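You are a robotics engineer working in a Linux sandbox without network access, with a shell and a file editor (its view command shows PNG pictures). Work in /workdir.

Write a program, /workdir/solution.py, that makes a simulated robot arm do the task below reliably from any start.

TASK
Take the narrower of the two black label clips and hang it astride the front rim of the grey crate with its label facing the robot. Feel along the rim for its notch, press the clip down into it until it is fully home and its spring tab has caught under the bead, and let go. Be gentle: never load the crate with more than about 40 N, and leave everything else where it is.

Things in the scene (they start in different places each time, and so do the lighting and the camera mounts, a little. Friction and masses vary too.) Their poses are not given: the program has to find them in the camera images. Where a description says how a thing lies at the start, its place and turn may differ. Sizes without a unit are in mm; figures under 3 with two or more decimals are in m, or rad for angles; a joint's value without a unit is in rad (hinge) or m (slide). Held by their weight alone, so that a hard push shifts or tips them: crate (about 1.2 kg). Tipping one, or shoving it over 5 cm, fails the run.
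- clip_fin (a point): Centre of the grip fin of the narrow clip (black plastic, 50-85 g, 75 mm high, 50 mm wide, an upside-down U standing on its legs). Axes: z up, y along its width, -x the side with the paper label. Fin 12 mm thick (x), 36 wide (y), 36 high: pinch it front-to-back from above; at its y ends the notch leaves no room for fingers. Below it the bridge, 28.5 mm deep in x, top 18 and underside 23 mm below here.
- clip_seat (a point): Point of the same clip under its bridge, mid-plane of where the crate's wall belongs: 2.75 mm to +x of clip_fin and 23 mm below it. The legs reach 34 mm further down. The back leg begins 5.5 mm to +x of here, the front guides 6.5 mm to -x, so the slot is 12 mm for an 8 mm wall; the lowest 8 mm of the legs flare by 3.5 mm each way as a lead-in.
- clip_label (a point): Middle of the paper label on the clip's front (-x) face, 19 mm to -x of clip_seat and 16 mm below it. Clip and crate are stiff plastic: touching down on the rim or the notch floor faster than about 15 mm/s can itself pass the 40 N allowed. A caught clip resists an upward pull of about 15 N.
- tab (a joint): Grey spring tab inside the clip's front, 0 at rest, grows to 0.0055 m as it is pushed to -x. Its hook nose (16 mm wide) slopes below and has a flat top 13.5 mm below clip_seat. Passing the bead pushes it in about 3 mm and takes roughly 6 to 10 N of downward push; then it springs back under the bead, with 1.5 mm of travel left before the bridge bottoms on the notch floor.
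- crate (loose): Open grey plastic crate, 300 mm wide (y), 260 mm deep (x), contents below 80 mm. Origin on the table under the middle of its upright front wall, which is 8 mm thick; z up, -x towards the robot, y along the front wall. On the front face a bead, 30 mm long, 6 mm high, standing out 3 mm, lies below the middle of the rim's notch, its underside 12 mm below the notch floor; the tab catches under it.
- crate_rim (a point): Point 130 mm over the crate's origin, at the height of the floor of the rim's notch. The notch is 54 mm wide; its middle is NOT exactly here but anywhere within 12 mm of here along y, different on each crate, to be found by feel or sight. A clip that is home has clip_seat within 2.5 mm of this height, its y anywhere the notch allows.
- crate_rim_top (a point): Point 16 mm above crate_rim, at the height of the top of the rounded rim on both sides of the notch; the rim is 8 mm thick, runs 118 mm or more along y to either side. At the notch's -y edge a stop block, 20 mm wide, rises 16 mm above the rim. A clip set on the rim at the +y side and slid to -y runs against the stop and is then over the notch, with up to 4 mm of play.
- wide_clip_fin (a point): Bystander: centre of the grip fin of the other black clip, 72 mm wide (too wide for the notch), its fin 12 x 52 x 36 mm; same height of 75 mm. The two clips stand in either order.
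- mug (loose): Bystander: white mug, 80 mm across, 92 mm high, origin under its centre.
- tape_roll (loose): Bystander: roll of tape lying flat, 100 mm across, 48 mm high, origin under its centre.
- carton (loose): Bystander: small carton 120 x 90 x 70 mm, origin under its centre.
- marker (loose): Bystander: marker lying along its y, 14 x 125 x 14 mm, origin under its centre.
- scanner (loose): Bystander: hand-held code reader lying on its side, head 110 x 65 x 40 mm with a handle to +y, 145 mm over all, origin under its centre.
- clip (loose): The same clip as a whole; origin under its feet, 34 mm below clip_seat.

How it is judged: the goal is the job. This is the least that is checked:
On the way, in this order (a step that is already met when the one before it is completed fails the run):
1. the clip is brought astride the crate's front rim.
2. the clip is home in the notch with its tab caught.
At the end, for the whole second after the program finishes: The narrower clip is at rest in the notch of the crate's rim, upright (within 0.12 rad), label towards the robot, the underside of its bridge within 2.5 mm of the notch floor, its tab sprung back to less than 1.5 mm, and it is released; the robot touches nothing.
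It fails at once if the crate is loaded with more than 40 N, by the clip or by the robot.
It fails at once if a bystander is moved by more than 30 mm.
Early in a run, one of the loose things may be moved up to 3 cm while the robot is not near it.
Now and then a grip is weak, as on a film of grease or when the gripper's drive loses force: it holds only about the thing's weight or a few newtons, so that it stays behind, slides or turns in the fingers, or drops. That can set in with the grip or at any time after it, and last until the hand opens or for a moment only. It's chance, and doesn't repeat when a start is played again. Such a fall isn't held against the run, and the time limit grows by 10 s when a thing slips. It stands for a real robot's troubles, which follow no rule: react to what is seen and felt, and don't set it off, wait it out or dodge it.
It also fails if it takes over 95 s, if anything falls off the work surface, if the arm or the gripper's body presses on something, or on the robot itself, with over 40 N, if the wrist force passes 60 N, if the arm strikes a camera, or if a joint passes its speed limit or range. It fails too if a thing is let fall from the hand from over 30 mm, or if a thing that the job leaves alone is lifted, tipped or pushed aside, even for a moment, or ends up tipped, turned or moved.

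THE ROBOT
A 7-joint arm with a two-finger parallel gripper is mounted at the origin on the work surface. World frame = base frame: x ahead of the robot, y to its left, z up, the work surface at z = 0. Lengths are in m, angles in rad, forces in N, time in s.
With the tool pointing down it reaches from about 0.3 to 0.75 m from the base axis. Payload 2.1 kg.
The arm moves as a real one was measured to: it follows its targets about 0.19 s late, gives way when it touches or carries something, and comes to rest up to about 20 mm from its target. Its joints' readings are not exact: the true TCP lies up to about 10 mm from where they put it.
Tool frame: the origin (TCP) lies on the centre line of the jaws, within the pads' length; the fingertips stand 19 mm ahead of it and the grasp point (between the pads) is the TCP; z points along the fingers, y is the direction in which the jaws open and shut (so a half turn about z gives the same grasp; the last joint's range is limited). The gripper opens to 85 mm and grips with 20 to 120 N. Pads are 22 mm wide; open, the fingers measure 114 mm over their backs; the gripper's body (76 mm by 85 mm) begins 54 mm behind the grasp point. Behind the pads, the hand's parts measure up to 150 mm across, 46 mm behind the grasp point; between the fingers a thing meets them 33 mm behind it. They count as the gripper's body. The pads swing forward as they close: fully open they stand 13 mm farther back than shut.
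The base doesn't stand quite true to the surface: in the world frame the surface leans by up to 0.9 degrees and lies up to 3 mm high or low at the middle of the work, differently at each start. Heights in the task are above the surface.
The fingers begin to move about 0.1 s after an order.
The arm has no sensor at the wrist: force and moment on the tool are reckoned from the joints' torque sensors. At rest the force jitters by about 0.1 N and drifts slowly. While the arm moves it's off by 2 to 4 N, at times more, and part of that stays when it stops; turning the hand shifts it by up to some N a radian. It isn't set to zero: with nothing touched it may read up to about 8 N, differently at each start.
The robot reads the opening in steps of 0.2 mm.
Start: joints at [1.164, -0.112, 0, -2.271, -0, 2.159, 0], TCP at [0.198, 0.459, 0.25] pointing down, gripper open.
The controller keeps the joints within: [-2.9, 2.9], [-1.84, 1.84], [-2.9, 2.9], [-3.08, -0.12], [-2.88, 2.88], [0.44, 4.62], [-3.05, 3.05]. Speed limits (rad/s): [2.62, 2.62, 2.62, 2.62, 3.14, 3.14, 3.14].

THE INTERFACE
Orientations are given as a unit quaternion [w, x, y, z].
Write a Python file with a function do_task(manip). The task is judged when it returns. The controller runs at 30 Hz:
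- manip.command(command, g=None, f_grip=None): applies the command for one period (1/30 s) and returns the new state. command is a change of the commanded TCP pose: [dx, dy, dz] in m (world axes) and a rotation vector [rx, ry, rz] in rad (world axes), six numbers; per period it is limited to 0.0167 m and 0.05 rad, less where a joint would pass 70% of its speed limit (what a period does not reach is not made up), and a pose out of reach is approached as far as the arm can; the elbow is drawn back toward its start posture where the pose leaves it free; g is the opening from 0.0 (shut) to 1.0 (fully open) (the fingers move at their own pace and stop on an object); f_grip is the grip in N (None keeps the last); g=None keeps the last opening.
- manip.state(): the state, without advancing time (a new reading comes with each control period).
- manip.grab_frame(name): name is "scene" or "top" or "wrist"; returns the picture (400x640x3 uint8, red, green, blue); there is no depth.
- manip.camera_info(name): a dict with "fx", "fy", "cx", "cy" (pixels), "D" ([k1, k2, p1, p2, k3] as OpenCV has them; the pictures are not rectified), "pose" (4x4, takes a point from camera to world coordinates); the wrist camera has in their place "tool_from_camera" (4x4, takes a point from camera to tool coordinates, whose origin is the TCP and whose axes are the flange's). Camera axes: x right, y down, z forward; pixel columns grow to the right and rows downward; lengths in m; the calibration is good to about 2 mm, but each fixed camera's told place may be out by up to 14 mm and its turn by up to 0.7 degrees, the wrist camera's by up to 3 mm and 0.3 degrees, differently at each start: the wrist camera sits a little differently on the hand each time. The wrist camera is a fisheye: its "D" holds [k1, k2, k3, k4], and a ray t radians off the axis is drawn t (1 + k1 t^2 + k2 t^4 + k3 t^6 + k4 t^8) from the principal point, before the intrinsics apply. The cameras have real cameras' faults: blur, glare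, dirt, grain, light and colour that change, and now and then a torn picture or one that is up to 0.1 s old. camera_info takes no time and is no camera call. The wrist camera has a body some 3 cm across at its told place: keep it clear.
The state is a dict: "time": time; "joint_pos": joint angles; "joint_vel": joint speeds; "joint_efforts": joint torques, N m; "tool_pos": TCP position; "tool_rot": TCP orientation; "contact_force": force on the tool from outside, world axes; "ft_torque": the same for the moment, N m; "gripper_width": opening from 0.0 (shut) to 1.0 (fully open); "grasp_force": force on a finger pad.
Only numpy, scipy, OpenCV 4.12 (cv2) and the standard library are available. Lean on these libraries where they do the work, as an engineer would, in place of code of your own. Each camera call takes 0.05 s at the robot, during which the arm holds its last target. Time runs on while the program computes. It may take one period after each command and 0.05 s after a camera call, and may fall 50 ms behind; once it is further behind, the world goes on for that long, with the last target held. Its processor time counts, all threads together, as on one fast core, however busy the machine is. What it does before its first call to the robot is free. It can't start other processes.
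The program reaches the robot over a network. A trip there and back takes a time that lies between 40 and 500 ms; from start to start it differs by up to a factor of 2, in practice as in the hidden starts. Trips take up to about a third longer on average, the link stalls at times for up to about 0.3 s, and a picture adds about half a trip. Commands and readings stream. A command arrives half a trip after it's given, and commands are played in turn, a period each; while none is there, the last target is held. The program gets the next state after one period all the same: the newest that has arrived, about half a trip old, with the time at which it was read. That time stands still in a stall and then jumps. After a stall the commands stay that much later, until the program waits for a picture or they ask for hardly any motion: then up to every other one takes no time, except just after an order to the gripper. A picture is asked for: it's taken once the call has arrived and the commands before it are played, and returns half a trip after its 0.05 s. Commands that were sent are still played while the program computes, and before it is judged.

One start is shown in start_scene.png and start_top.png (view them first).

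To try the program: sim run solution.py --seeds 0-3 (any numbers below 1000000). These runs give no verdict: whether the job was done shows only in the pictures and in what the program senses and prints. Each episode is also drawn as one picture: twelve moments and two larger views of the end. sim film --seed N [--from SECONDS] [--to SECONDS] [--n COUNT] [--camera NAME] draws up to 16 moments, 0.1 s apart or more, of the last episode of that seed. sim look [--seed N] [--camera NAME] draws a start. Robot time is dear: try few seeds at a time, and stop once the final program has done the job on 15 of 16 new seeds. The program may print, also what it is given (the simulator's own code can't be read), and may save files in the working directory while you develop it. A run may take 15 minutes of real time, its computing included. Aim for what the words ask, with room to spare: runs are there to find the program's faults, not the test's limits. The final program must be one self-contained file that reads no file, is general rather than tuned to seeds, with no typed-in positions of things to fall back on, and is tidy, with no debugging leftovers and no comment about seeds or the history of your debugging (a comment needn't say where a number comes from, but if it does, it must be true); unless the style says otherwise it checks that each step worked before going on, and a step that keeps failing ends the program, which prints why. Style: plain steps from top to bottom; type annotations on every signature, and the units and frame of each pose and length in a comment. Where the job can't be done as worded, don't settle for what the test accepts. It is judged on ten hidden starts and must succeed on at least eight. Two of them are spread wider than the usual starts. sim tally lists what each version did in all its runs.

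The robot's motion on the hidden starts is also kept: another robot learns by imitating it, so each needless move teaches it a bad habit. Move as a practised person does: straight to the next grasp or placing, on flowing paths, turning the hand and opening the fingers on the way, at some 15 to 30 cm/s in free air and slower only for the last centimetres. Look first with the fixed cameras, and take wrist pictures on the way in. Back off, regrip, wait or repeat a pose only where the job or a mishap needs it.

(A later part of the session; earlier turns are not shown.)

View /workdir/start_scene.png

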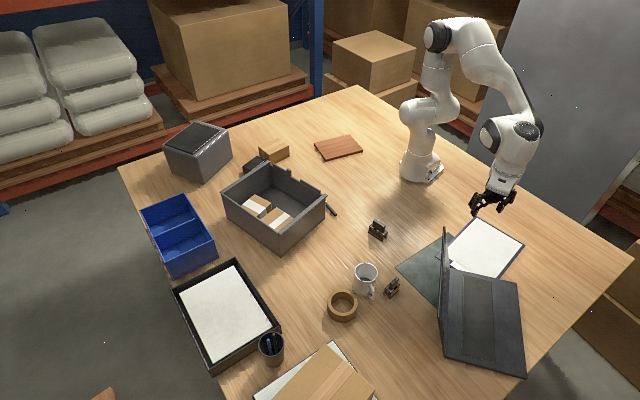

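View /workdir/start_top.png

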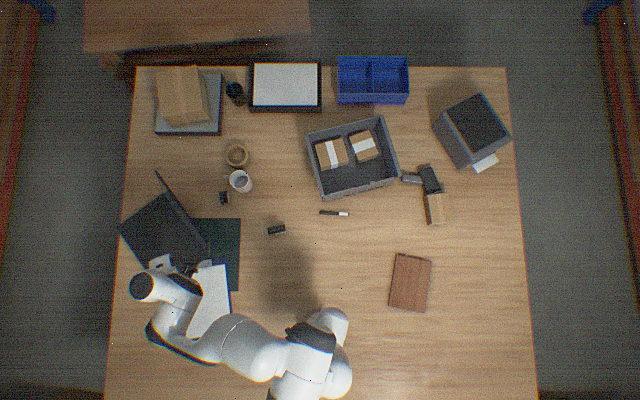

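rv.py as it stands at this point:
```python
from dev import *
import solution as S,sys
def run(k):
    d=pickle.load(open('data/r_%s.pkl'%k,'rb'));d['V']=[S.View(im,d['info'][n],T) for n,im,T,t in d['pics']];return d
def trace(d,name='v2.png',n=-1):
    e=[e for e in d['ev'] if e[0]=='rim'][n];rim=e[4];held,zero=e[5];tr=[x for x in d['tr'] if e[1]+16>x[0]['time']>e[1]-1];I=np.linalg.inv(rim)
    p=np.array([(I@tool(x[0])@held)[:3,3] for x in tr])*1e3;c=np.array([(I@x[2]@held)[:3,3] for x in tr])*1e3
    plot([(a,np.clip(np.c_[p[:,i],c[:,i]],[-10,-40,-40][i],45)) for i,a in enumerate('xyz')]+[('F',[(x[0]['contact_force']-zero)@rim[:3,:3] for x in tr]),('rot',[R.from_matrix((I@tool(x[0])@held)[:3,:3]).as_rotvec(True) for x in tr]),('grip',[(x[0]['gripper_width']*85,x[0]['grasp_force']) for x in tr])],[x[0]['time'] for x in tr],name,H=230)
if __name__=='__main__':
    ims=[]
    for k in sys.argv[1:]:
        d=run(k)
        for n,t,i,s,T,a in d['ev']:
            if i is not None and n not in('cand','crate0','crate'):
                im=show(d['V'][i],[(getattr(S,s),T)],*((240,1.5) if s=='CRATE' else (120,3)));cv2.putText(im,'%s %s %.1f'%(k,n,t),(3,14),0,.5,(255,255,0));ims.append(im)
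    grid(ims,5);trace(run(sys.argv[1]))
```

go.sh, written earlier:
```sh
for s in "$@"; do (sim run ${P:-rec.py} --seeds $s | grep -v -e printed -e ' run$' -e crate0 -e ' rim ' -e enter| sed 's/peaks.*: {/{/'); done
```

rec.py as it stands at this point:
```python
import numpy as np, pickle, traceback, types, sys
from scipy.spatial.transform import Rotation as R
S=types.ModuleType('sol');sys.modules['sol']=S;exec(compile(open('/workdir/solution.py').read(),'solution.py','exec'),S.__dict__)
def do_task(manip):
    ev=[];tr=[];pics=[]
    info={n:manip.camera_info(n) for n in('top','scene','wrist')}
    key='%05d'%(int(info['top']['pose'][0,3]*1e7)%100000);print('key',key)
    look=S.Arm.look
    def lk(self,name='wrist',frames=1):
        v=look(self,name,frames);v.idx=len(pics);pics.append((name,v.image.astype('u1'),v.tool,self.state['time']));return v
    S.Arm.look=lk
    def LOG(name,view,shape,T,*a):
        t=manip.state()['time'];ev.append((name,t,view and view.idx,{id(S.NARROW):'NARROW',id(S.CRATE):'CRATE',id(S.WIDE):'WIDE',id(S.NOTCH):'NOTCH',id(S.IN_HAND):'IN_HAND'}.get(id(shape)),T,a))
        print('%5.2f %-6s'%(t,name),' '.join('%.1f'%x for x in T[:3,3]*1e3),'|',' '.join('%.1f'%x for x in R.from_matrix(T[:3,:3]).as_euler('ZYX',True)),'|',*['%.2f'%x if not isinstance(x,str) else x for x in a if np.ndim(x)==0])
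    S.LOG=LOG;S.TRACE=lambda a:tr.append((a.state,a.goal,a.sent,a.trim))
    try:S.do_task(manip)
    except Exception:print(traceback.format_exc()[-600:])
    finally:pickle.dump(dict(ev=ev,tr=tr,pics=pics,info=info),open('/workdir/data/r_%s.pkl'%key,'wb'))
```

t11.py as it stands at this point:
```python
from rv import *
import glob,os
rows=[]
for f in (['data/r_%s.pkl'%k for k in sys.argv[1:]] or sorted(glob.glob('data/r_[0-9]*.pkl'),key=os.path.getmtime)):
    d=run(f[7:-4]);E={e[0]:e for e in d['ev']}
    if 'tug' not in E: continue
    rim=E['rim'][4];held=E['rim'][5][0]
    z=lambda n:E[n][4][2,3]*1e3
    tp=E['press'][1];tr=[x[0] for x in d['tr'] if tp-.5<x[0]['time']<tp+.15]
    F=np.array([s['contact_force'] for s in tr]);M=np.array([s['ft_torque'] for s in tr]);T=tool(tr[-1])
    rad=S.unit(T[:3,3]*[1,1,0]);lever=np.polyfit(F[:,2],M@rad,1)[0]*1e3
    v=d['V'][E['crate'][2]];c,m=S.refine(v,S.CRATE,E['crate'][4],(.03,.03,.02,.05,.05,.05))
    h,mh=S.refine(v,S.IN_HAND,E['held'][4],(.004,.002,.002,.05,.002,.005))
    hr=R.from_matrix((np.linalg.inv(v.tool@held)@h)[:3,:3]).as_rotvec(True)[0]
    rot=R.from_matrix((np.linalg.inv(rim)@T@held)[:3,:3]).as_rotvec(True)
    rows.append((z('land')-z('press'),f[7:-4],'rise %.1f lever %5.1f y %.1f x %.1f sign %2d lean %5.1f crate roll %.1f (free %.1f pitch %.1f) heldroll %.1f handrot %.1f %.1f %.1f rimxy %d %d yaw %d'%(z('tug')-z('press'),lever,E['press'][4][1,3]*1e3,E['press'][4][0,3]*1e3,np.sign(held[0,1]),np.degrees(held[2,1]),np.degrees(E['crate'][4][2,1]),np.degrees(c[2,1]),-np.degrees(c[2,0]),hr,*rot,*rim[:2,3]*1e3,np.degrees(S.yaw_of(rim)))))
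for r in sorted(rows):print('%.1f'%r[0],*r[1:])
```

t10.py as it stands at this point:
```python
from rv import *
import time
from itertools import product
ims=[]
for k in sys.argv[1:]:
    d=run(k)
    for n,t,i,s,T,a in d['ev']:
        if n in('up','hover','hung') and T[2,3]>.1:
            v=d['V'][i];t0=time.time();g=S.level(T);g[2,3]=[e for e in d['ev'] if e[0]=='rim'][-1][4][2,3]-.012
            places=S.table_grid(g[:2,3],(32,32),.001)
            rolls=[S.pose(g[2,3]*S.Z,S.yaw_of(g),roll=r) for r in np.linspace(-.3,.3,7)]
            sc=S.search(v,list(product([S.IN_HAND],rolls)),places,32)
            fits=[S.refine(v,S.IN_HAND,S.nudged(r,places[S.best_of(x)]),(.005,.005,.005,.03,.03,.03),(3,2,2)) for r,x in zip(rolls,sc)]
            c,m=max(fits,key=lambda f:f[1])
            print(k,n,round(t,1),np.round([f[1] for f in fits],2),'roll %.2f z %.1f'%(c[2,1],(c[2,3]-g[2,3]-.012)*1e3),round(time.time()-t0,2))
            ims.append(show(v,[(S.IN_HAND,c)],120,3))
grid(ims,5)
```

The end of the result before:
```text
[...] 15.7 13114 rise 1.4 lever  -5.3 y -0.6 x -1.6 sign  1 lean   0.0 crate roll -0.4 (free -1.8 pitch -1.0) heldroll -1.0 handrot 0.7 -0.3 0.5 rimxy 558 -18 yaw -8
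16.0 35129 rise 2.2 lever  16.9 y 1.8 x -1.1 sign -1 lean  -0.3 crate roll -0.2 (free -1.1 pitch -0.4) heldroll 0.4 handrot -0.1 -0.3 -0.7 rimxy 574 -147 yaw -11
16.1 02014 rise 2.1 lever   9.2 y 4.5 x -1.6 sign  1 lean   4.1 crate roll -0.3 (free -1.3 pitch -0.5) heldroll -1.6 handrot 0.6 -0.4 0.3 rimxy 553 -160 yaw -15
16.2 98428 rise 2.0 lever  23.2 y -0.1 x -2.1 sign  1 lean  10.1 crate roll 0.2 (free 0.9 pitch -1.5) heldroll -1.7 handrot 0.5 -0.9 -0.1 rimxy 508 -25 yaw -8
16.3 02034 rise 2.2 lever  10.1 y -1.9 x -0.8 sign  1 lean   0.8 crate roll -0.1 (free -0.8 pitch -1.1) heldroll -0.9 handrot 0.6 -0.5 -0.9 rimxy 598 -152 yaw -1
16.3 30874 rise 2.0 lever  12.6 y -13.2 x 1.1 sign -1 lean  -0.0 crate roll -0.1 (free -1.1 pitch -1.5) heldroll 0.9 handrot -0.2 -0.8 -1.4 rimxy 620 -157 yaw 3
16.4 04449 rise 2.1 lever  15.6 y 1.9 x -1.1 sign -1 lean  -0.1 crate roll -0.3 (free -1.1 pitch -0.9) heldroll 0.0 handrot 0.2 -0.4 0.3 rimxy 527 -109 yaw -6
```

```bash
cd /workdir && export OPENBLAS_NUM_THREADS=1 && python3 - <<'E'
s=open('rec.py').read()
open('rock.py','w').write(s.replace("    try:S.do_task","""    def wrap(name):
        f=getattr(S,name)
        def g(c,*a):
            r=f(c,*a);arm=getattr(c,'arm',c);LOG('p_'+name[:5],arm.look(frames=2),S.IN_HAND,arm.tool@(r if name=='pinch_fin' else c.held));return r
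        setattr(S,name,g)
    pd=S.press_down;ht=S.holds_a_tug
    for n in('pinch_fin','straddle_rim','touch_down','slide_to_notch','press_down'):wrap(n)
    f=S.seat_in_notch
    def g(c):
        f(c)
        for r in(-.025,-.025):
            c.ease(-.007);G=c.arm.goal@c.held
            c.arm.move(G@S.pose(roll=r)@np.linalg.inv(c.held),trimming=False)
            pd(c);LOG('rolled',c.arm.look(frames=2),S.IN_HAND,c.arm.tool@c.held);ht(c)
    S.seat_in_notch=g
    try:S.do_task"""))
E
P=rock.py bash go.sh 14 12; cat > t12.py <<'E'
from rv import *
ims=[]
for k in sys.argv[1:]:
    d=run(k);uv=None
    for n,t,i,s,T,a in d['ev']:
        if s=='IN_HAND':
            v=d['V'][i]
            if uv is None:uv=v.project(T[:3,3]).astype(int)
            u,w=uv;im=cv2.resize((255*(v.image[w-50:w+45,u-22:u+22]/255)**.6).astype('u1'),None,fx=5,fy=5,interpolation=cv2.INTER_CUBIC);cv2.putText(im,n,(3,14),0,.5,(255,255,0));im[::50,::4]=(0,255,0);ims.append(im)
grid(ims,8)
E
python3 t12.py 92490 01404
```

View /workdir/v.png

```text
seed 14: ran (35.03 s, 1.38 s of it while the program computed)
  {'wrist_N': 17.73, 'joint_speed': 0.53}
    key 92490
     3.95 spot   512.0 263.2 34.3 | -122.0 -0.1 0.1 | 0.57 wide 0.32
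     3.95 label  515.6 270.0 32.1 | 57.6 -0.2 -0.3 | 0.42 1.01
     5.96 hover  513.6 260.6 36.8 | -123.2 0.1 0.1 | 0.62
     7.56 grip   -1.6 -0.6 35.4 | -90.2 -0.3 -179.2 | 10.85 60.43
     7.84 p_pinch 512.7 259.3 36.8 | -123.3 -0.8 -0.0 |
    12.38 notch  498.0 -33.9 148.9 | 13.3 -0.7 -0.3 | 0.44 5.29
    12.44 held   452.6 -64.1 217.9 | 13.2 -0.2 -0.1 | 0.53 -0.16 0.45 -0.90 feet 0.12
    16.32 p_strad 496.9 -24.9 157.7 | 13.3 -0.1 -0.0 |
    18.79 land   1.2 9.7 -0.0 | 0.0 0.0 0.0 | -0.75 -1.08 3.21 -1.08 -0.75 -5.19
    19.07 p_touch 496.9 -24.2 148.9 | 13.4 -0.1 -0.0 |
    20.03 slide  0.8 2.8 -2.3 | 0.0 0.0 0.0 | -0.02 0.23 0.12 -0.58 -6.93 -2.35
    20.74 p_slide 498.3 -31.8 145.5 | 13.5 -0.3 0.1 |
    23.75 press  1.2 3.0 -13.6 | 0.0 0.0 0.0 | -4.01 0.65 13.02 -1.29 -0.17 -26.13
    24.03 p_press 498.5 -30.7 135.2 | 13.7 -0.3 0.0 |
    25.20 tug    1.3 3.0 -12.6 | 0.0 0.0 0.0 | -0.22 -0.98 -4.65 -0.66 -0.00 17.42
    27.47 press  1.2 4.5 -13.7 | 0.0 0.0 0.0 | -3.70 -0.08 14.52 -7.35 -0.83 -25.36
    27.75 rolled 498.1 -29.2 135.1 | 14.0 -1.2 -0.3 |
    28.61 tug    1.4 5.5 -12.6 | 0.0 0.0 0.0 | -0.10 -1.59 -4.26 -0.27 -1.03 12.78
    30.95 press  1.7 6.3 -14.1 | 0.0 0.0 0.0 | -4.86 0.83 15.78 -3.72 -1.04 -26.58
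    31.23 rolled 498.1 -27.4 134.8 | 14.6 -0.9 -1.5 |
    32.10 tug    1.8 6.3 -12.5 | 0.0 0.0 0.0 | -0.20 -1.54 -2.71 -0.13 0.05 12.37
    The clip is home and its tab has caught.
seed 12: ran (71.24 s, 1.7 s of it while the program computed)
  {'wrist_N': 17.83, 'joint_speed': 0.4}
    key 01404
     4.02 spot   452.0 229.4 34.2 | 113.5 0.2 -0.1 | 0.45 wide 0.25
     4.02 label  451.8 228.1 36.0 | 113.3 0.6 -0.3 | 0.48 2.47
     5.30 hover  456.1 230.3 34.0 | 113.5 0.2 0.0 | 0.68
     6.90 grip   -3.7 2.1 31.3 | -89.8 0.1 179.8 | 11.02 59.05
     7.17 p_pinch 456.5 229.3 33.9 | 113.6 0.2 0.0 |
    10.12 notch  544.2 10.0 154.9 | -9.9 -1.5 -0.4 | 0.41 -0.93
    10.18 held   477.4 14.7 215.1 | -11.6 0.2 0.6 | 0.45 -1.30 1.18 -1.54 feet 0.15
    14.38 p_strad 545.9 18.8 162.5 | -9.9 -0.1 0.0 |
    16.48 land   0.2 8.6 -11.1 | 0.0 0.0 0.0 | -1.00 0.11 4.88 -0.16 0.47 -8.65
    16.73 p_touch 545.8 18.1 143.3 | -9.9 -0.2 0.1 |
    17.33 slide  0.1 1.7 -13.6 | 0.0 0.0 0.0 | -1.42 1.17 2.24 -0.05 -6.08 -7.54
    18.02 p_slide 543.8 7.7 140.0 | -9.8 -0.1 0.2 |
    19.36 press  0.1 -1.3 -16.8 | 0.0 0.0 0.0 | -4.35 -1.68 15.48 -2.18 3.00 -23.85
    19.62 p_press 544.0 8.7 137.9 | -9.7 -0.3 0.2 |
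    20.79 tugfail 0.2 -0.1 -12.9 | 0.0 0.0 0.0 | -1.12 1.76 -1.42 -0.86 -1.11 14.44
    22.93 land   -0.2 -1.1 -14.5 | 0.0 0.0 0.0 | 0.07 0.29 2.64 -0.57 -0.15 -9.58
    23.19 p_touch 543.9 9.0 139.8 | -9.7 -0.4 0.3 |
    Attempt 1: the tab or the grip did not hold a light tug.
    25.58 hover  545.8 20.4 146.9 | -10.1 -0.1 0.1 | 0.43
    27.25 grip   -2.6 -0.7 39.1 | -89.6 0.3 179.3 | 10.68 63.04
    27.51 p_pinch 545.5 20.4 146.9 | -9.6 0.7 0.0 |
    28.27 land   -0.6 10.5 -8.3 | 0.0 0.0 0.0 | -0.13 0.32 2.50 -0.04 0.75 -14.91
    28.57 p_touch 545.4 20.4 146.0 | -9.6 0.6 0.0 |
    30.18 slide  -0.6 3.7 -11.0 | 0.0 0.0 0.0 | -0.79 2.93 4.27 -0.05 -13.00 -14.21
    30.93 p_slide 543.7 11.6 142.4 | -10.6 0.6 -0.0 |
    Attempt 2: the clip did not touch the rim.
    38.45 hover  543.9 8.7 146.7 | -11.0 -0.1 0.1 | 0.47
    40.08 grip   -3.5 1.4 39.4 | -89.4 -0.1 179.4 | 10.16 61.35
    40.34 p_pinch 542.8 8.9 146.7 | -10.4 0.6 0.0 |
    41.08 land   -1.3 -1.3 -8.4 | 0.0 0.0 0.0 | -0.76 0.19 2.54 0.78 -1.39 -14.97
    41.34 p_touch 542.7 8.9 146.3 | -10.4 0.6 0.0 |
    42.44 slide  -1.2 -1.8 -8.6 | 0.0 0.0 0.0 | -2.98 4.63 6.61 -0.50 -14.88 -15.02
    43.17 p_slide 542.7 8.5 146.3 | -10.4 0.6 0.0 |
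    Attempt 3: the clip did not touch the rim.
    50.62 hover  543.5 9.2 146.6 | -10.9 -0.1 0.1 | 0.45
    52.26 grip   -2.1 0.2 38.8 | -89.5 -0.2 179.2 | 10.16 61.71
    52.52 p_pinch 544.1 9.2 146.4 | -10.4 0.7 0.0 |
    Attempt 4: the clip did not touch the rim.
    59.75 hover  543.3 9.7 146.7 | -11.5 -0.2 0.1 | 0.44
    61.38 grip   -2.8 -0.5 39.2 | -89.6 -0.2 179.4 | 10.16 60.98
    61.65 p_pinch 542.9 9.8 146.6 | -11.1 0.6 0.0 |
    62.35 land   -1.3 -0.4 -8.4 | 0.0 0.0 0.0 | -0.73 -0.00 2.73 0.20 0.51 -14.37
    62.61 p_touch 542.8 9.9 146.3 | -11.1 0.5 0.0 |
    63.74 slide  -1.2 -0.8 -8.7 | 0.0 0.0 0.0 | -2.56 4.54 6.69 -0.72 -14.38 -14.68
    64.55 p_slide 542.8 9.3 146.2 | -11.2 0.5 0.0 |
    Attempt 5: the clip did not touch the rim.
    Giving up for the reason above.
```

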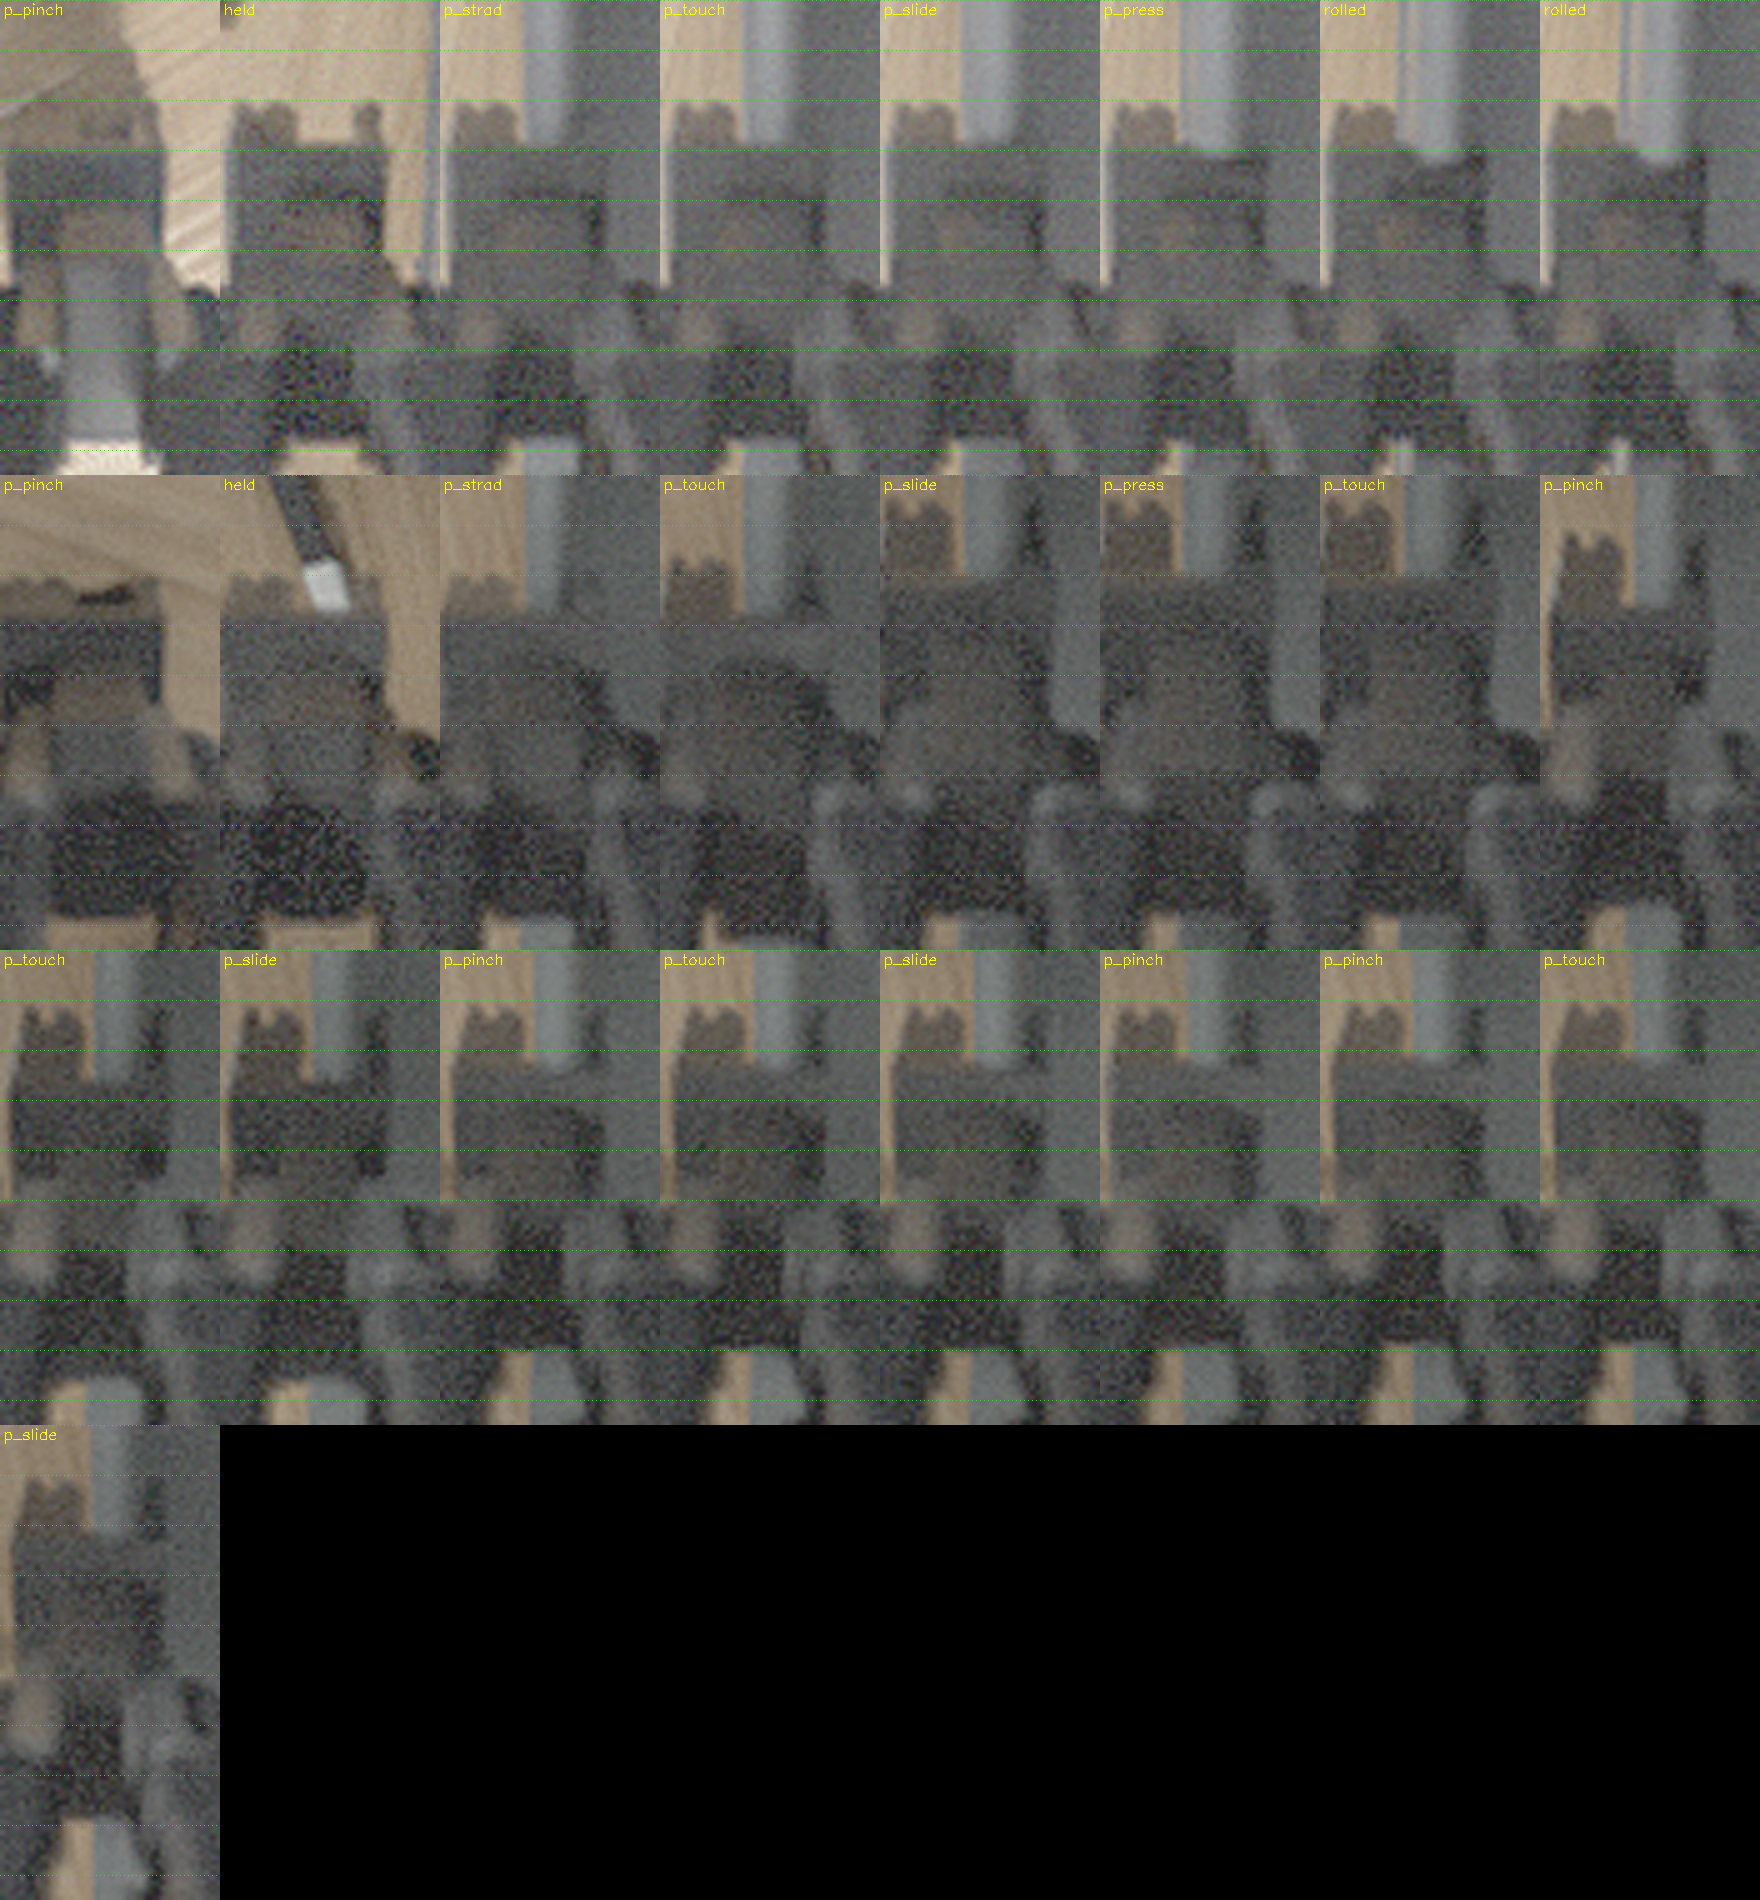

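```bash
cd /workdir && export OPENBLAS_NUM_THREADS=1 && cp data/r_01404.pkl data/r_tiltC.pkl; cp data/r_79504.pkl data/r_homeA.pkl; sed -i 's/S.IN_HAND/S.NARROW/g; s/(.005,.005,.005,.03,.03,.03)/(.005,.005,.004,.01,.01,.03)/' t10.py; python3 t10.py tiltA tiltB tiltC levA levB homeA
python3 - <<'E'
from rv import *
import glob
for f in glob.glob('data/r_[0-9]*.pkl'):
    d=pickle.load(open(f,'rb'));E={e[0]:e for e in d['ev'][::-1]}
    a=np.array([(s[0]['time'],s[0]['tool_pos'][2]*1e3,s[1][2,3]*1e3) for s in d['tr']]);a=a[np.unique(a[:,0],True)[1]]
    v=-np.diff(a[:,1])/np.diff(a[:,0]);t=a[1:,0];z=a[1:,1];o=[]
    for n,m in(('enter','land'),('slide','press')):
        w=(t>E[n][1])&(t<E[m][1]);ze=z[w][-1];o+=[E[m][1]-E[n][1],v[w].max(),v[w&(z<ze+1.2)].max(),(a[1:,2]-z)[w][0]]
    print(f[7:12],np.round(o,1))
E
```

View /workdir/v.png

```text
tiltA hover 23.7 [0.33 0.34 0.56 0.6  0.7  0.7  0.68] roll 0.10 z -7.0 0.11
tiltA hover 35.7 [0.36 0.39 0.54 0.59 0.7  0.74 0.71] roll 0.20 z -9.3 0.07
tiltB hover 22.0 [0.37 0.38 0.39 0.41 0.51 0.55 0.52] roll 0.20 z -5.9 0.08
tiltB hover 32.4 [0.43 0.37 0.44 0.45 0.42 0.53 0.49] roll 0.20 z -9.7 0.05
tiltC hover 25.6 [0.37 0.38 0.4  0.44 0.47 0.57 0.54] roll 0.20 z -7.1 0.08
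tiltC hover 38.5 [0.41 0.41 0.43 0.47 0.53 0.55 0.5 ] roll 0.20 z -13.6 0.04
tiltC hover 50.6 [0.4  0.35 0.44 0.44 0.49 0.49 0.44] roll 0.20 z -14.6 0.04
tiltC hover 59.8 [0.4  0.43 0.42 0.43 0.48 0.51 0.45] roll 0.20 z -14.3 0.04
levA up 16.9 [0.32 0.33 0.62 0.65 0.68 0.73 0.72] roll 0.20 z -4.2 0.05
levA hover 20.1 [0.32 0.33 0.52 0.58 0.62 0.7  0.69] roll 0.20 z -6.2 0.04
levA up 35.4 [0.46 0.48 0.58 0.6  0.58 0.56 0.58] roll -0.00 z -11.5 0.04
levB up 21.8 [0.38 0.39 0.42 0.44 0.48 0.53 0.5 ] roll 0.20 z -7.6 0.04
levB hover 25.2 [0.41 0.37 0.43 0.44 0.49 0.58 0.54] roll 0.20 z -5.8 0.05
levB up 40.0 [0.38 0.41 0.45 0.46 0.44 0.27 0.25] roll -0.00 z -11.5 0.04
homeA up 22.2 [0.45 0.48 0.56 0.64 0.65 0.58 0.56] roll 0.10 z -12.0 0.04
75577 [ 1.6 23.8 14.3 -6.8  2.4 39.2 39.2 -5.1]
03141 [  2.9  21.8  12.4  -2.3   2.7  58.3  42.4 -10.3]
35129 [ 1.6 20.9 12.5 -7.4  2.7 43.5 21.1 -1.2]
13114 [ 1.6 21.3 15.6 -2.5  3.3 36.7 11.9 -9.8]
30874 [ 1.5 21.3 12.5 -7.1  3.7 61.  61.  -4.3]
82404 [  1.8  21.7  12.4  -2.3   3.1  41.8  16.4 -10.4]
29936 [ 1.5 20.2 10.4 -7.   2.6 44.9 43.8 -3.3]
37122 [ 2.  22.3 12.5 -5.8  3.8 48.9 38.2 -3.2]
79504 [ 1.5 21.4 16.7 -6.9  2.6 40.5  7.9 -0.5]
02034 [  0.8  20.1  11.6  -8.    3.1  58.8  58.8 -10.5]
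55825 [ 0.4 23.6 23.6 -2.   2.1  1.3  1.3 -8.1]
98428 [ 1.6 23.2 13.1 -2.2  2.8 51.1 36.8 -2.8]
01404 [ 2.4 18.2 11.8 -2.2  2.   4.8  3.6 -7.4]
04449 [ 1.2 19.8 12.3 -6.6  2.7 48.7 47.5 -5.7]
99940 [ 1.7 19.5 15.1 -1.2  3.4 57.2 43.  -1.9]
23663 [ 1.4 21.9 11.7 -8.5  2.6 31.6 21.4 -7.8]
92490 [ 2.8 17.1 10.7 -6.8  3.7 27.8 27.8 -2. ]
52969 [ 1.8 23.1 12.  -6.1  2.9 38.  19.1 -4.2]
35082 [ 1.7 20.   9.1 -2.5  2.6 33.8  9.  -0.9]
02014 [ 1.2 20.9  7.4 -8.   2.9 57.  57.  -7.6]
```

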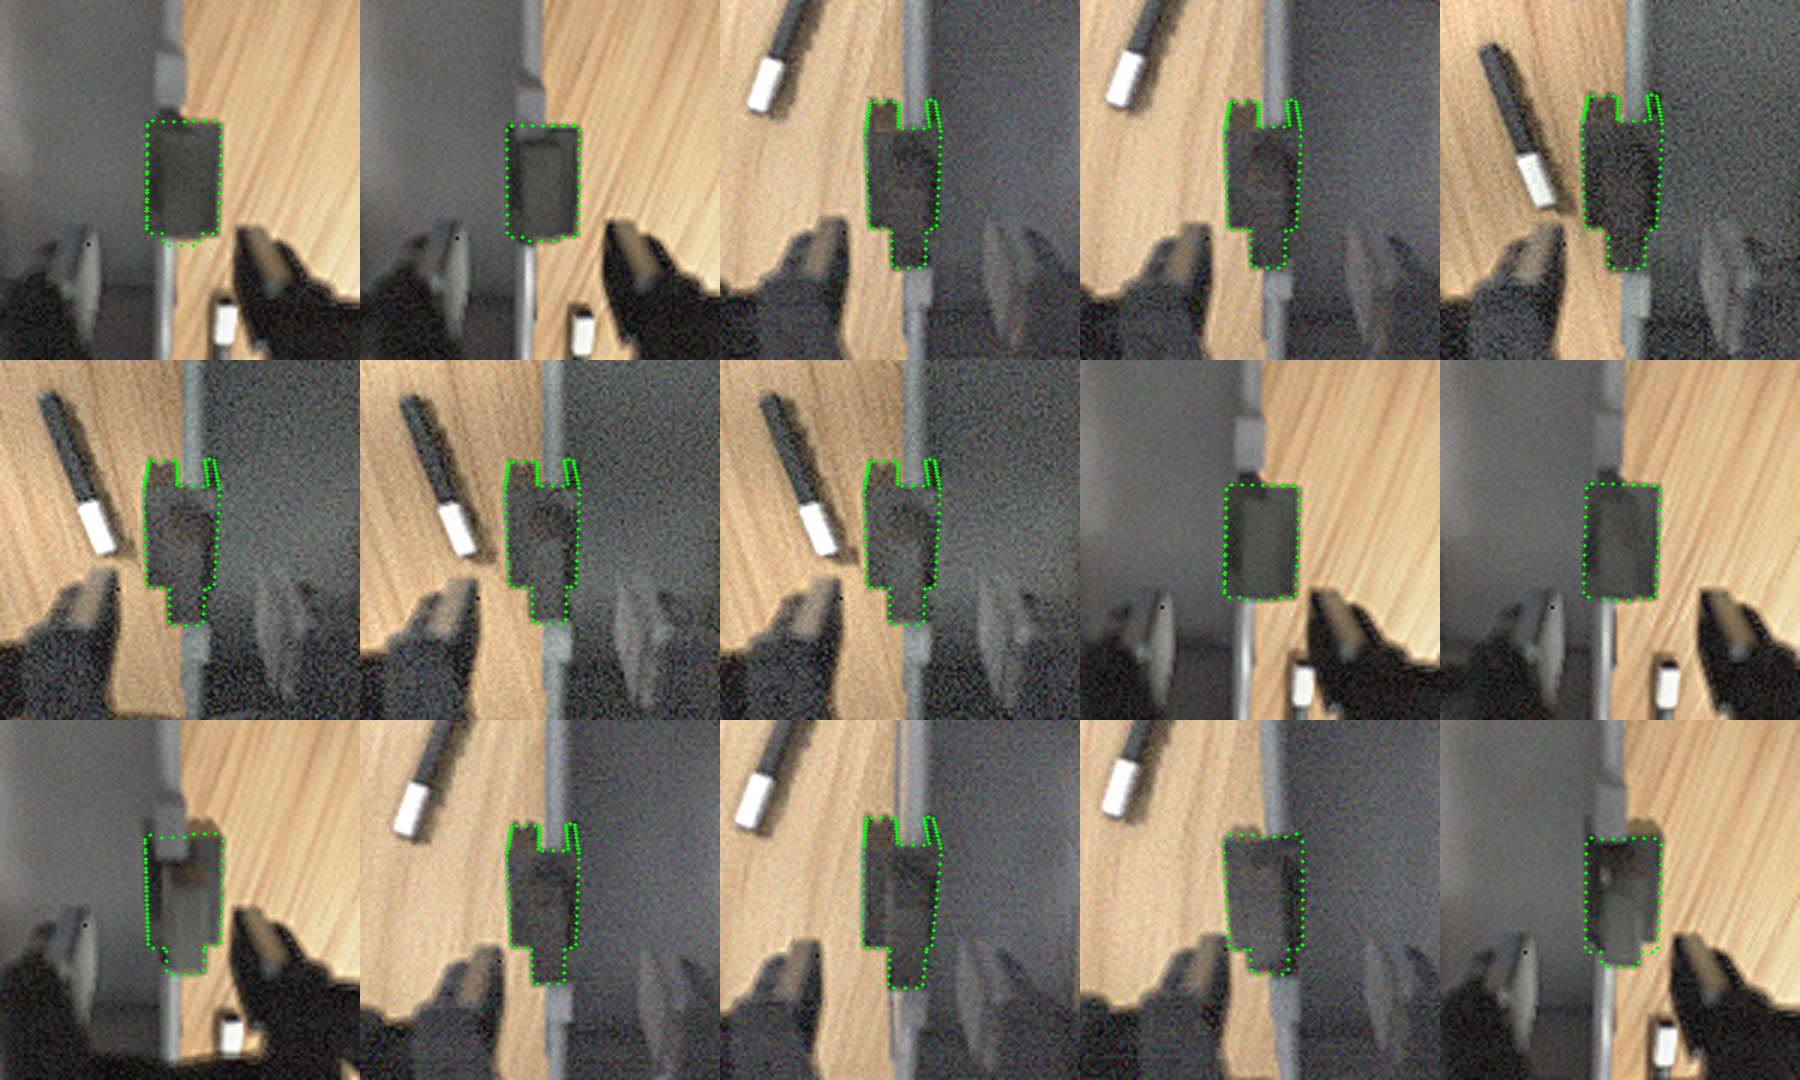

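```bash
cd /workdir && export OPENBLAS_NUM_THREADS=1 && python3 - <<'E'
from rv import *
np.set_printoptions(suppress=True,precision=1,linewidth=220)
for k in ('02034','02014','04449','98428','13114','79504'):
    d=pickle.load(open('data/r_%s.pkl'%k,'rb'));E={e[0]:e for e in d['ev']}
    a=np.array([(s[0]['time'],s[0]['tool_pos'][2]*1e3,s[1][2,3]*1e3,s[0]['contact_force'][2]-E['rim'][5][1][2],s[0]['grasp_force']) for s in d['tr']])
    a=a[(a[:,0]>E['slide'][1])&(a[:,0]<E['press'][1])];a[:,1:3]-=a[-1,1]
    i=np.argmin(np.diff(a[20:,1]))+20
    print(k,'tare',E['rim'][5][1],'early z',a[:i-12:4,1]);print('  early F',a[:i-12:4,3]);print(a[i-14:i+12,1:4].T)
E
sim tally | tail -30
```

```text
02034 tare [ 0.3 -0.5 -3.1] early z [14.2 10.8 10.8 10.7 10.7 10.7 10.7 10.7 10.6 10.5 10.1  9.4]
  early F [2.5 7.2 5.3 4.9 4.9 4.9 4.7 5.  4.8 5.1 5.4 6.3]
[[  9.6   9.4   9.3   9.1   9.    8.9   8.7   8.5   8.4   8.    7.6   7.1   6.3   5.2   4.1   1.9  -0.    0.2   0.2   0.4   0.4   0.4   0.4   0.4   0.4   0.4]
 [ -7.6  -8.1  -8.6  -9.1  -9.6 -10.1 -10.6 -11.1 -11.6 -12.1 -12.6   4.6   4.1   3.6   3.1   2.6   2.1   1.6   1.1   0.2  -0.8  -1.7  -2.6  -3.6  -4.5  -5.4]
 [  6.3   6.3   6.2   6.    6.3   6.5   6.6   6.7   6.4   6.3   5.8   5.2   4.4   3.9   2.    1.9  60.6   5.2   7.2   1.6   1.6   1.9   2.    2.2   2.2   2.3]]
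02014 tare [ 2.9 -1.9 -1.9] early z [13.2 11.3 11.3 11.3 11.3 11.3 11.2 10.9 10.5 10.   9.5]
  early F [2.1 4.2 4.1 3.6 3.4 3.3 4.4 5.1 5.8 6.9 7.8]
[[  9.5   9.3   9.2   9.    8.9   8.8   8.6   8.4   8.1   7.6   7.1   6.3   5.2   3.8   2.1   0.2   0.3   0.5   0.5   0.5   0.5   0.5   0.5   0.5   0.5   0.4]
 [ -7.1  -7.6  -8.1  -8.6  -9.1  -9.6 -10.1 -10.6 -11.1 -11.6   4.6   4.1   3.6   3.1   2.6   2.1   1.6   1.1   0.2  -0.7  -1.7  -2.6  -3.5  -4.5  -5.4  -6.3]
 [  7.8   7.9   7.9   8.1   8.4   8.1   7.8   7.6   7.5   6.8   6.5   5.2   4.6   3.3   0.2  14.6   3.9   1.7   1.7   2.1   2.    1.8   2.    2.1   2.3   2.8]]
04449 tare [ 2.2 -6.9 -1.2] early z [13.  10.8 10.8 10.8 10.8 10.8 10.6 10.   9.5]
  early F [0.2 2.7 3.6 3.4 3.7 4.  4.9 5.3 6. ]
[[ 9.4  9.2  9.1  9.   8.8  8.7  8.5  8.3  8.1  7.6  7.3  6.6  5.8  4.7  3.4  1.8  0.2  0.5  0.5  0.5  0.5  0.4  0.5  0.5  0.4  0.4]
 [-3.7 -4.2 -4.7 -5.2 -5.7 -6.2 -6.7 -7.2 -7.7 -8.2  4.6  4.1  3.6  3.1  2.6  2.1  1.6  1.1  0.6 -0.3 -1.2 -2.2 -3.1 -4.  -5.  -5.9]
 [ 6.1  6.   5.9  6.1  6.2  6.1  6.1  6.   5.8  5.1  4.6  4.   2.7  2.   1.2 -0.1 19.5  0.5  0.3 -0.1  0.4  0.3  0.3  0.6  0.6  0.9]]
98428 tare [-0.4 -2.1 -0.6] early z [13.1 11.4 11.4 11.3 11.3 11.  10.5 10.   9.5  9. ]
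  early F [0.8 1.7 2.1 2.  2.3 4.3 4.3 5.2 5.9 6.3]
[[ 9.1  9.   8.9  8.8  8.6  8.5  8.3  8.   7.6  7.   6.3  5.4  4.2  2.8  1.5 -0.   0.1  0.1  0.1  0.1  0.1  0.2  0.3  0.3  0.3  0.3]
 [-4.7 -5.2 -5.7 -6.2 -6.7 -7.2 -7.7 -8.2 -8.7  4.6  4.1  3.6  3.1  2.6  2.1  1.6  1.1  0.6 -0.4 -1.3 -2.2 -3.2 -4.1 -5.  -6.  -6.9]
 [ 6.5  6.3  6.4  6.3  6.2  6.2  5.9  5.6  4.8  4.8  4.   3.1  2.3  0.7  1.6 19.4  8.7  7.5  7.3  7.5  7.5  3.2  3.8  3.7  3.7  3.7]]
13114 tare [-1.4 -0.1  0.3] early z [11.5  9.8  9.8  9.8  9.9  9.9  9.9  9.8  9.7]
  early F [-1.2  2.1  2.1  1.8  1.1  1.1  0.9  1.5  2.6]
[[ 9.6  9.5  9.3  9.2  9.   8.9  8.7  8.5  8.3  8.1  7.7  7.3  6.6  5.8  4.8  3.5  2.6  2.1  1.7  1.7  1.7  1.7  1.7  1.7  1.7  1.7]
 [-4.9 -5.4 -5.9 -6.4 -6.9 -7.4 -7.9 -8.4 -8.9 -9.4 -9.9  4.7  4.2  3.7  3.2  2.7  2.2  1.7  1.2  0.7  0.2 -0.7 -1.7 -2.6 -3.5 -4.5]
 [ 2.6  2.7  2.9  3.1  3.4  4.   4.3  4.2  3.9  3.9  3.8  3.2  2.   1.4  0.6 -2.2 -3.5 -4.1 -3.  -3.8 -3.2 -3.3 -3.4 -3.3 -3.1 -2.8]]
79504 tare [-0.8  1.4  0.8] early z [10.9  9.1  9.2  9.2  9.2  9.1  9.1  9. ]
  early F [2.8 1.8 2.1 2.1 3.1 3.6 4.1 4.6]
[[ 9.1  9.   9.   8.9  8.8  8.7  8.6  8.4  8.3  8.1  7.8  7.5  7.   6.3  5.4  4.3  3.2  2.3  1.6  1.3  1.3  1.3  1.2  1.3  1.2  1.2]
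 [-2.3 -2.8 -3.3 -3.8 -4.3 -4.8 -5.3 -5.8 -6.3 -6.8 -7.3 -7.8  4.5  4.   3.5  3.   2.5  2.   1.5  1.   0.5 -0.  -0.5 -1.  -1.5 -2. ]
 [ 4.6  4.6  4.7  5.1  5.3  5.4  5.5  5.5  5.7  5.6  5.6  5.1  5.   4.4  4.4  2.3 -0.2 -1.6  0.  -0.  -0.1  0.2  0.2  0.3  0.2  0.3]]
versions 1-2: 22 runs
version 3, rec.py: 10 runs, on seeds 0-8; peak wrist force 34 N, highest fall 5 mm, largest shift of a thing to be left alone 79 mm
version 4, rec.py: 6 runs, on seeds 2,4-7,100; peak wrist force 26 N, highest fall 0 mm, largest shift of a thing to be left alone 0 mm
version 5, rec.py: 10 runs, on seeds 6-7,103,109,114-115; peak wrist force 22 N, highest fall 0 mm, largest shift of a thing to be left alone 0 mm
version 6, drop.py: 3 runs, on seeds 9-11; peak wrist force 29 N, highest fall 124 mm, largest shift of a thing to be left alone 0 mm
version 7, stay.py: 1 runs, on seeds 12; peak wrist force 18 N, highest fall 0 mm, largest shift of a thing to be left alone 0 mm
version 8, rimslip.py: 1 runs, on seeds 13; peak wrist force 21 N, highest fall 2 mm, largest shift of a thing to be left alone 0 mm
version 9, drop.py: 5 runs, on seeds 9-11; peak wrist force 24 N, highest fall 122 mm, largest shift of a thing to be left alone 0 mm
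version 10, rimslip.py: 4 runs, on seeds 12-14; peak wrist force 18 N, highest fall 6 mm, largest shift of a thing to be left alone 0 mm
version 11, shoulder.py: 2 runs, on seeds 13-14; peak wrist force 19 N, highest fall 0 mm, largest shift of a thing to be left alone 0 mm
version 12, shoulder.py: 2 runs, on seeds 13-14; peak wrist force 21 N, highest fall 1 mm, largest shift of a thing to be left alone 0 mm
version 13, norm2.py: 2 runs, on seeds 13-14; peak wrist force 18 N, highest fall 0 mm, largest shift of a thing to be left alone 0 mm
version 14, rock.py: 2 runs, on seeds 12,14; peak wrist force 18 N, highest fall 0 mm, largest shift of a thing to be left alone 0 mm
The program as it stands hasn't run.
```

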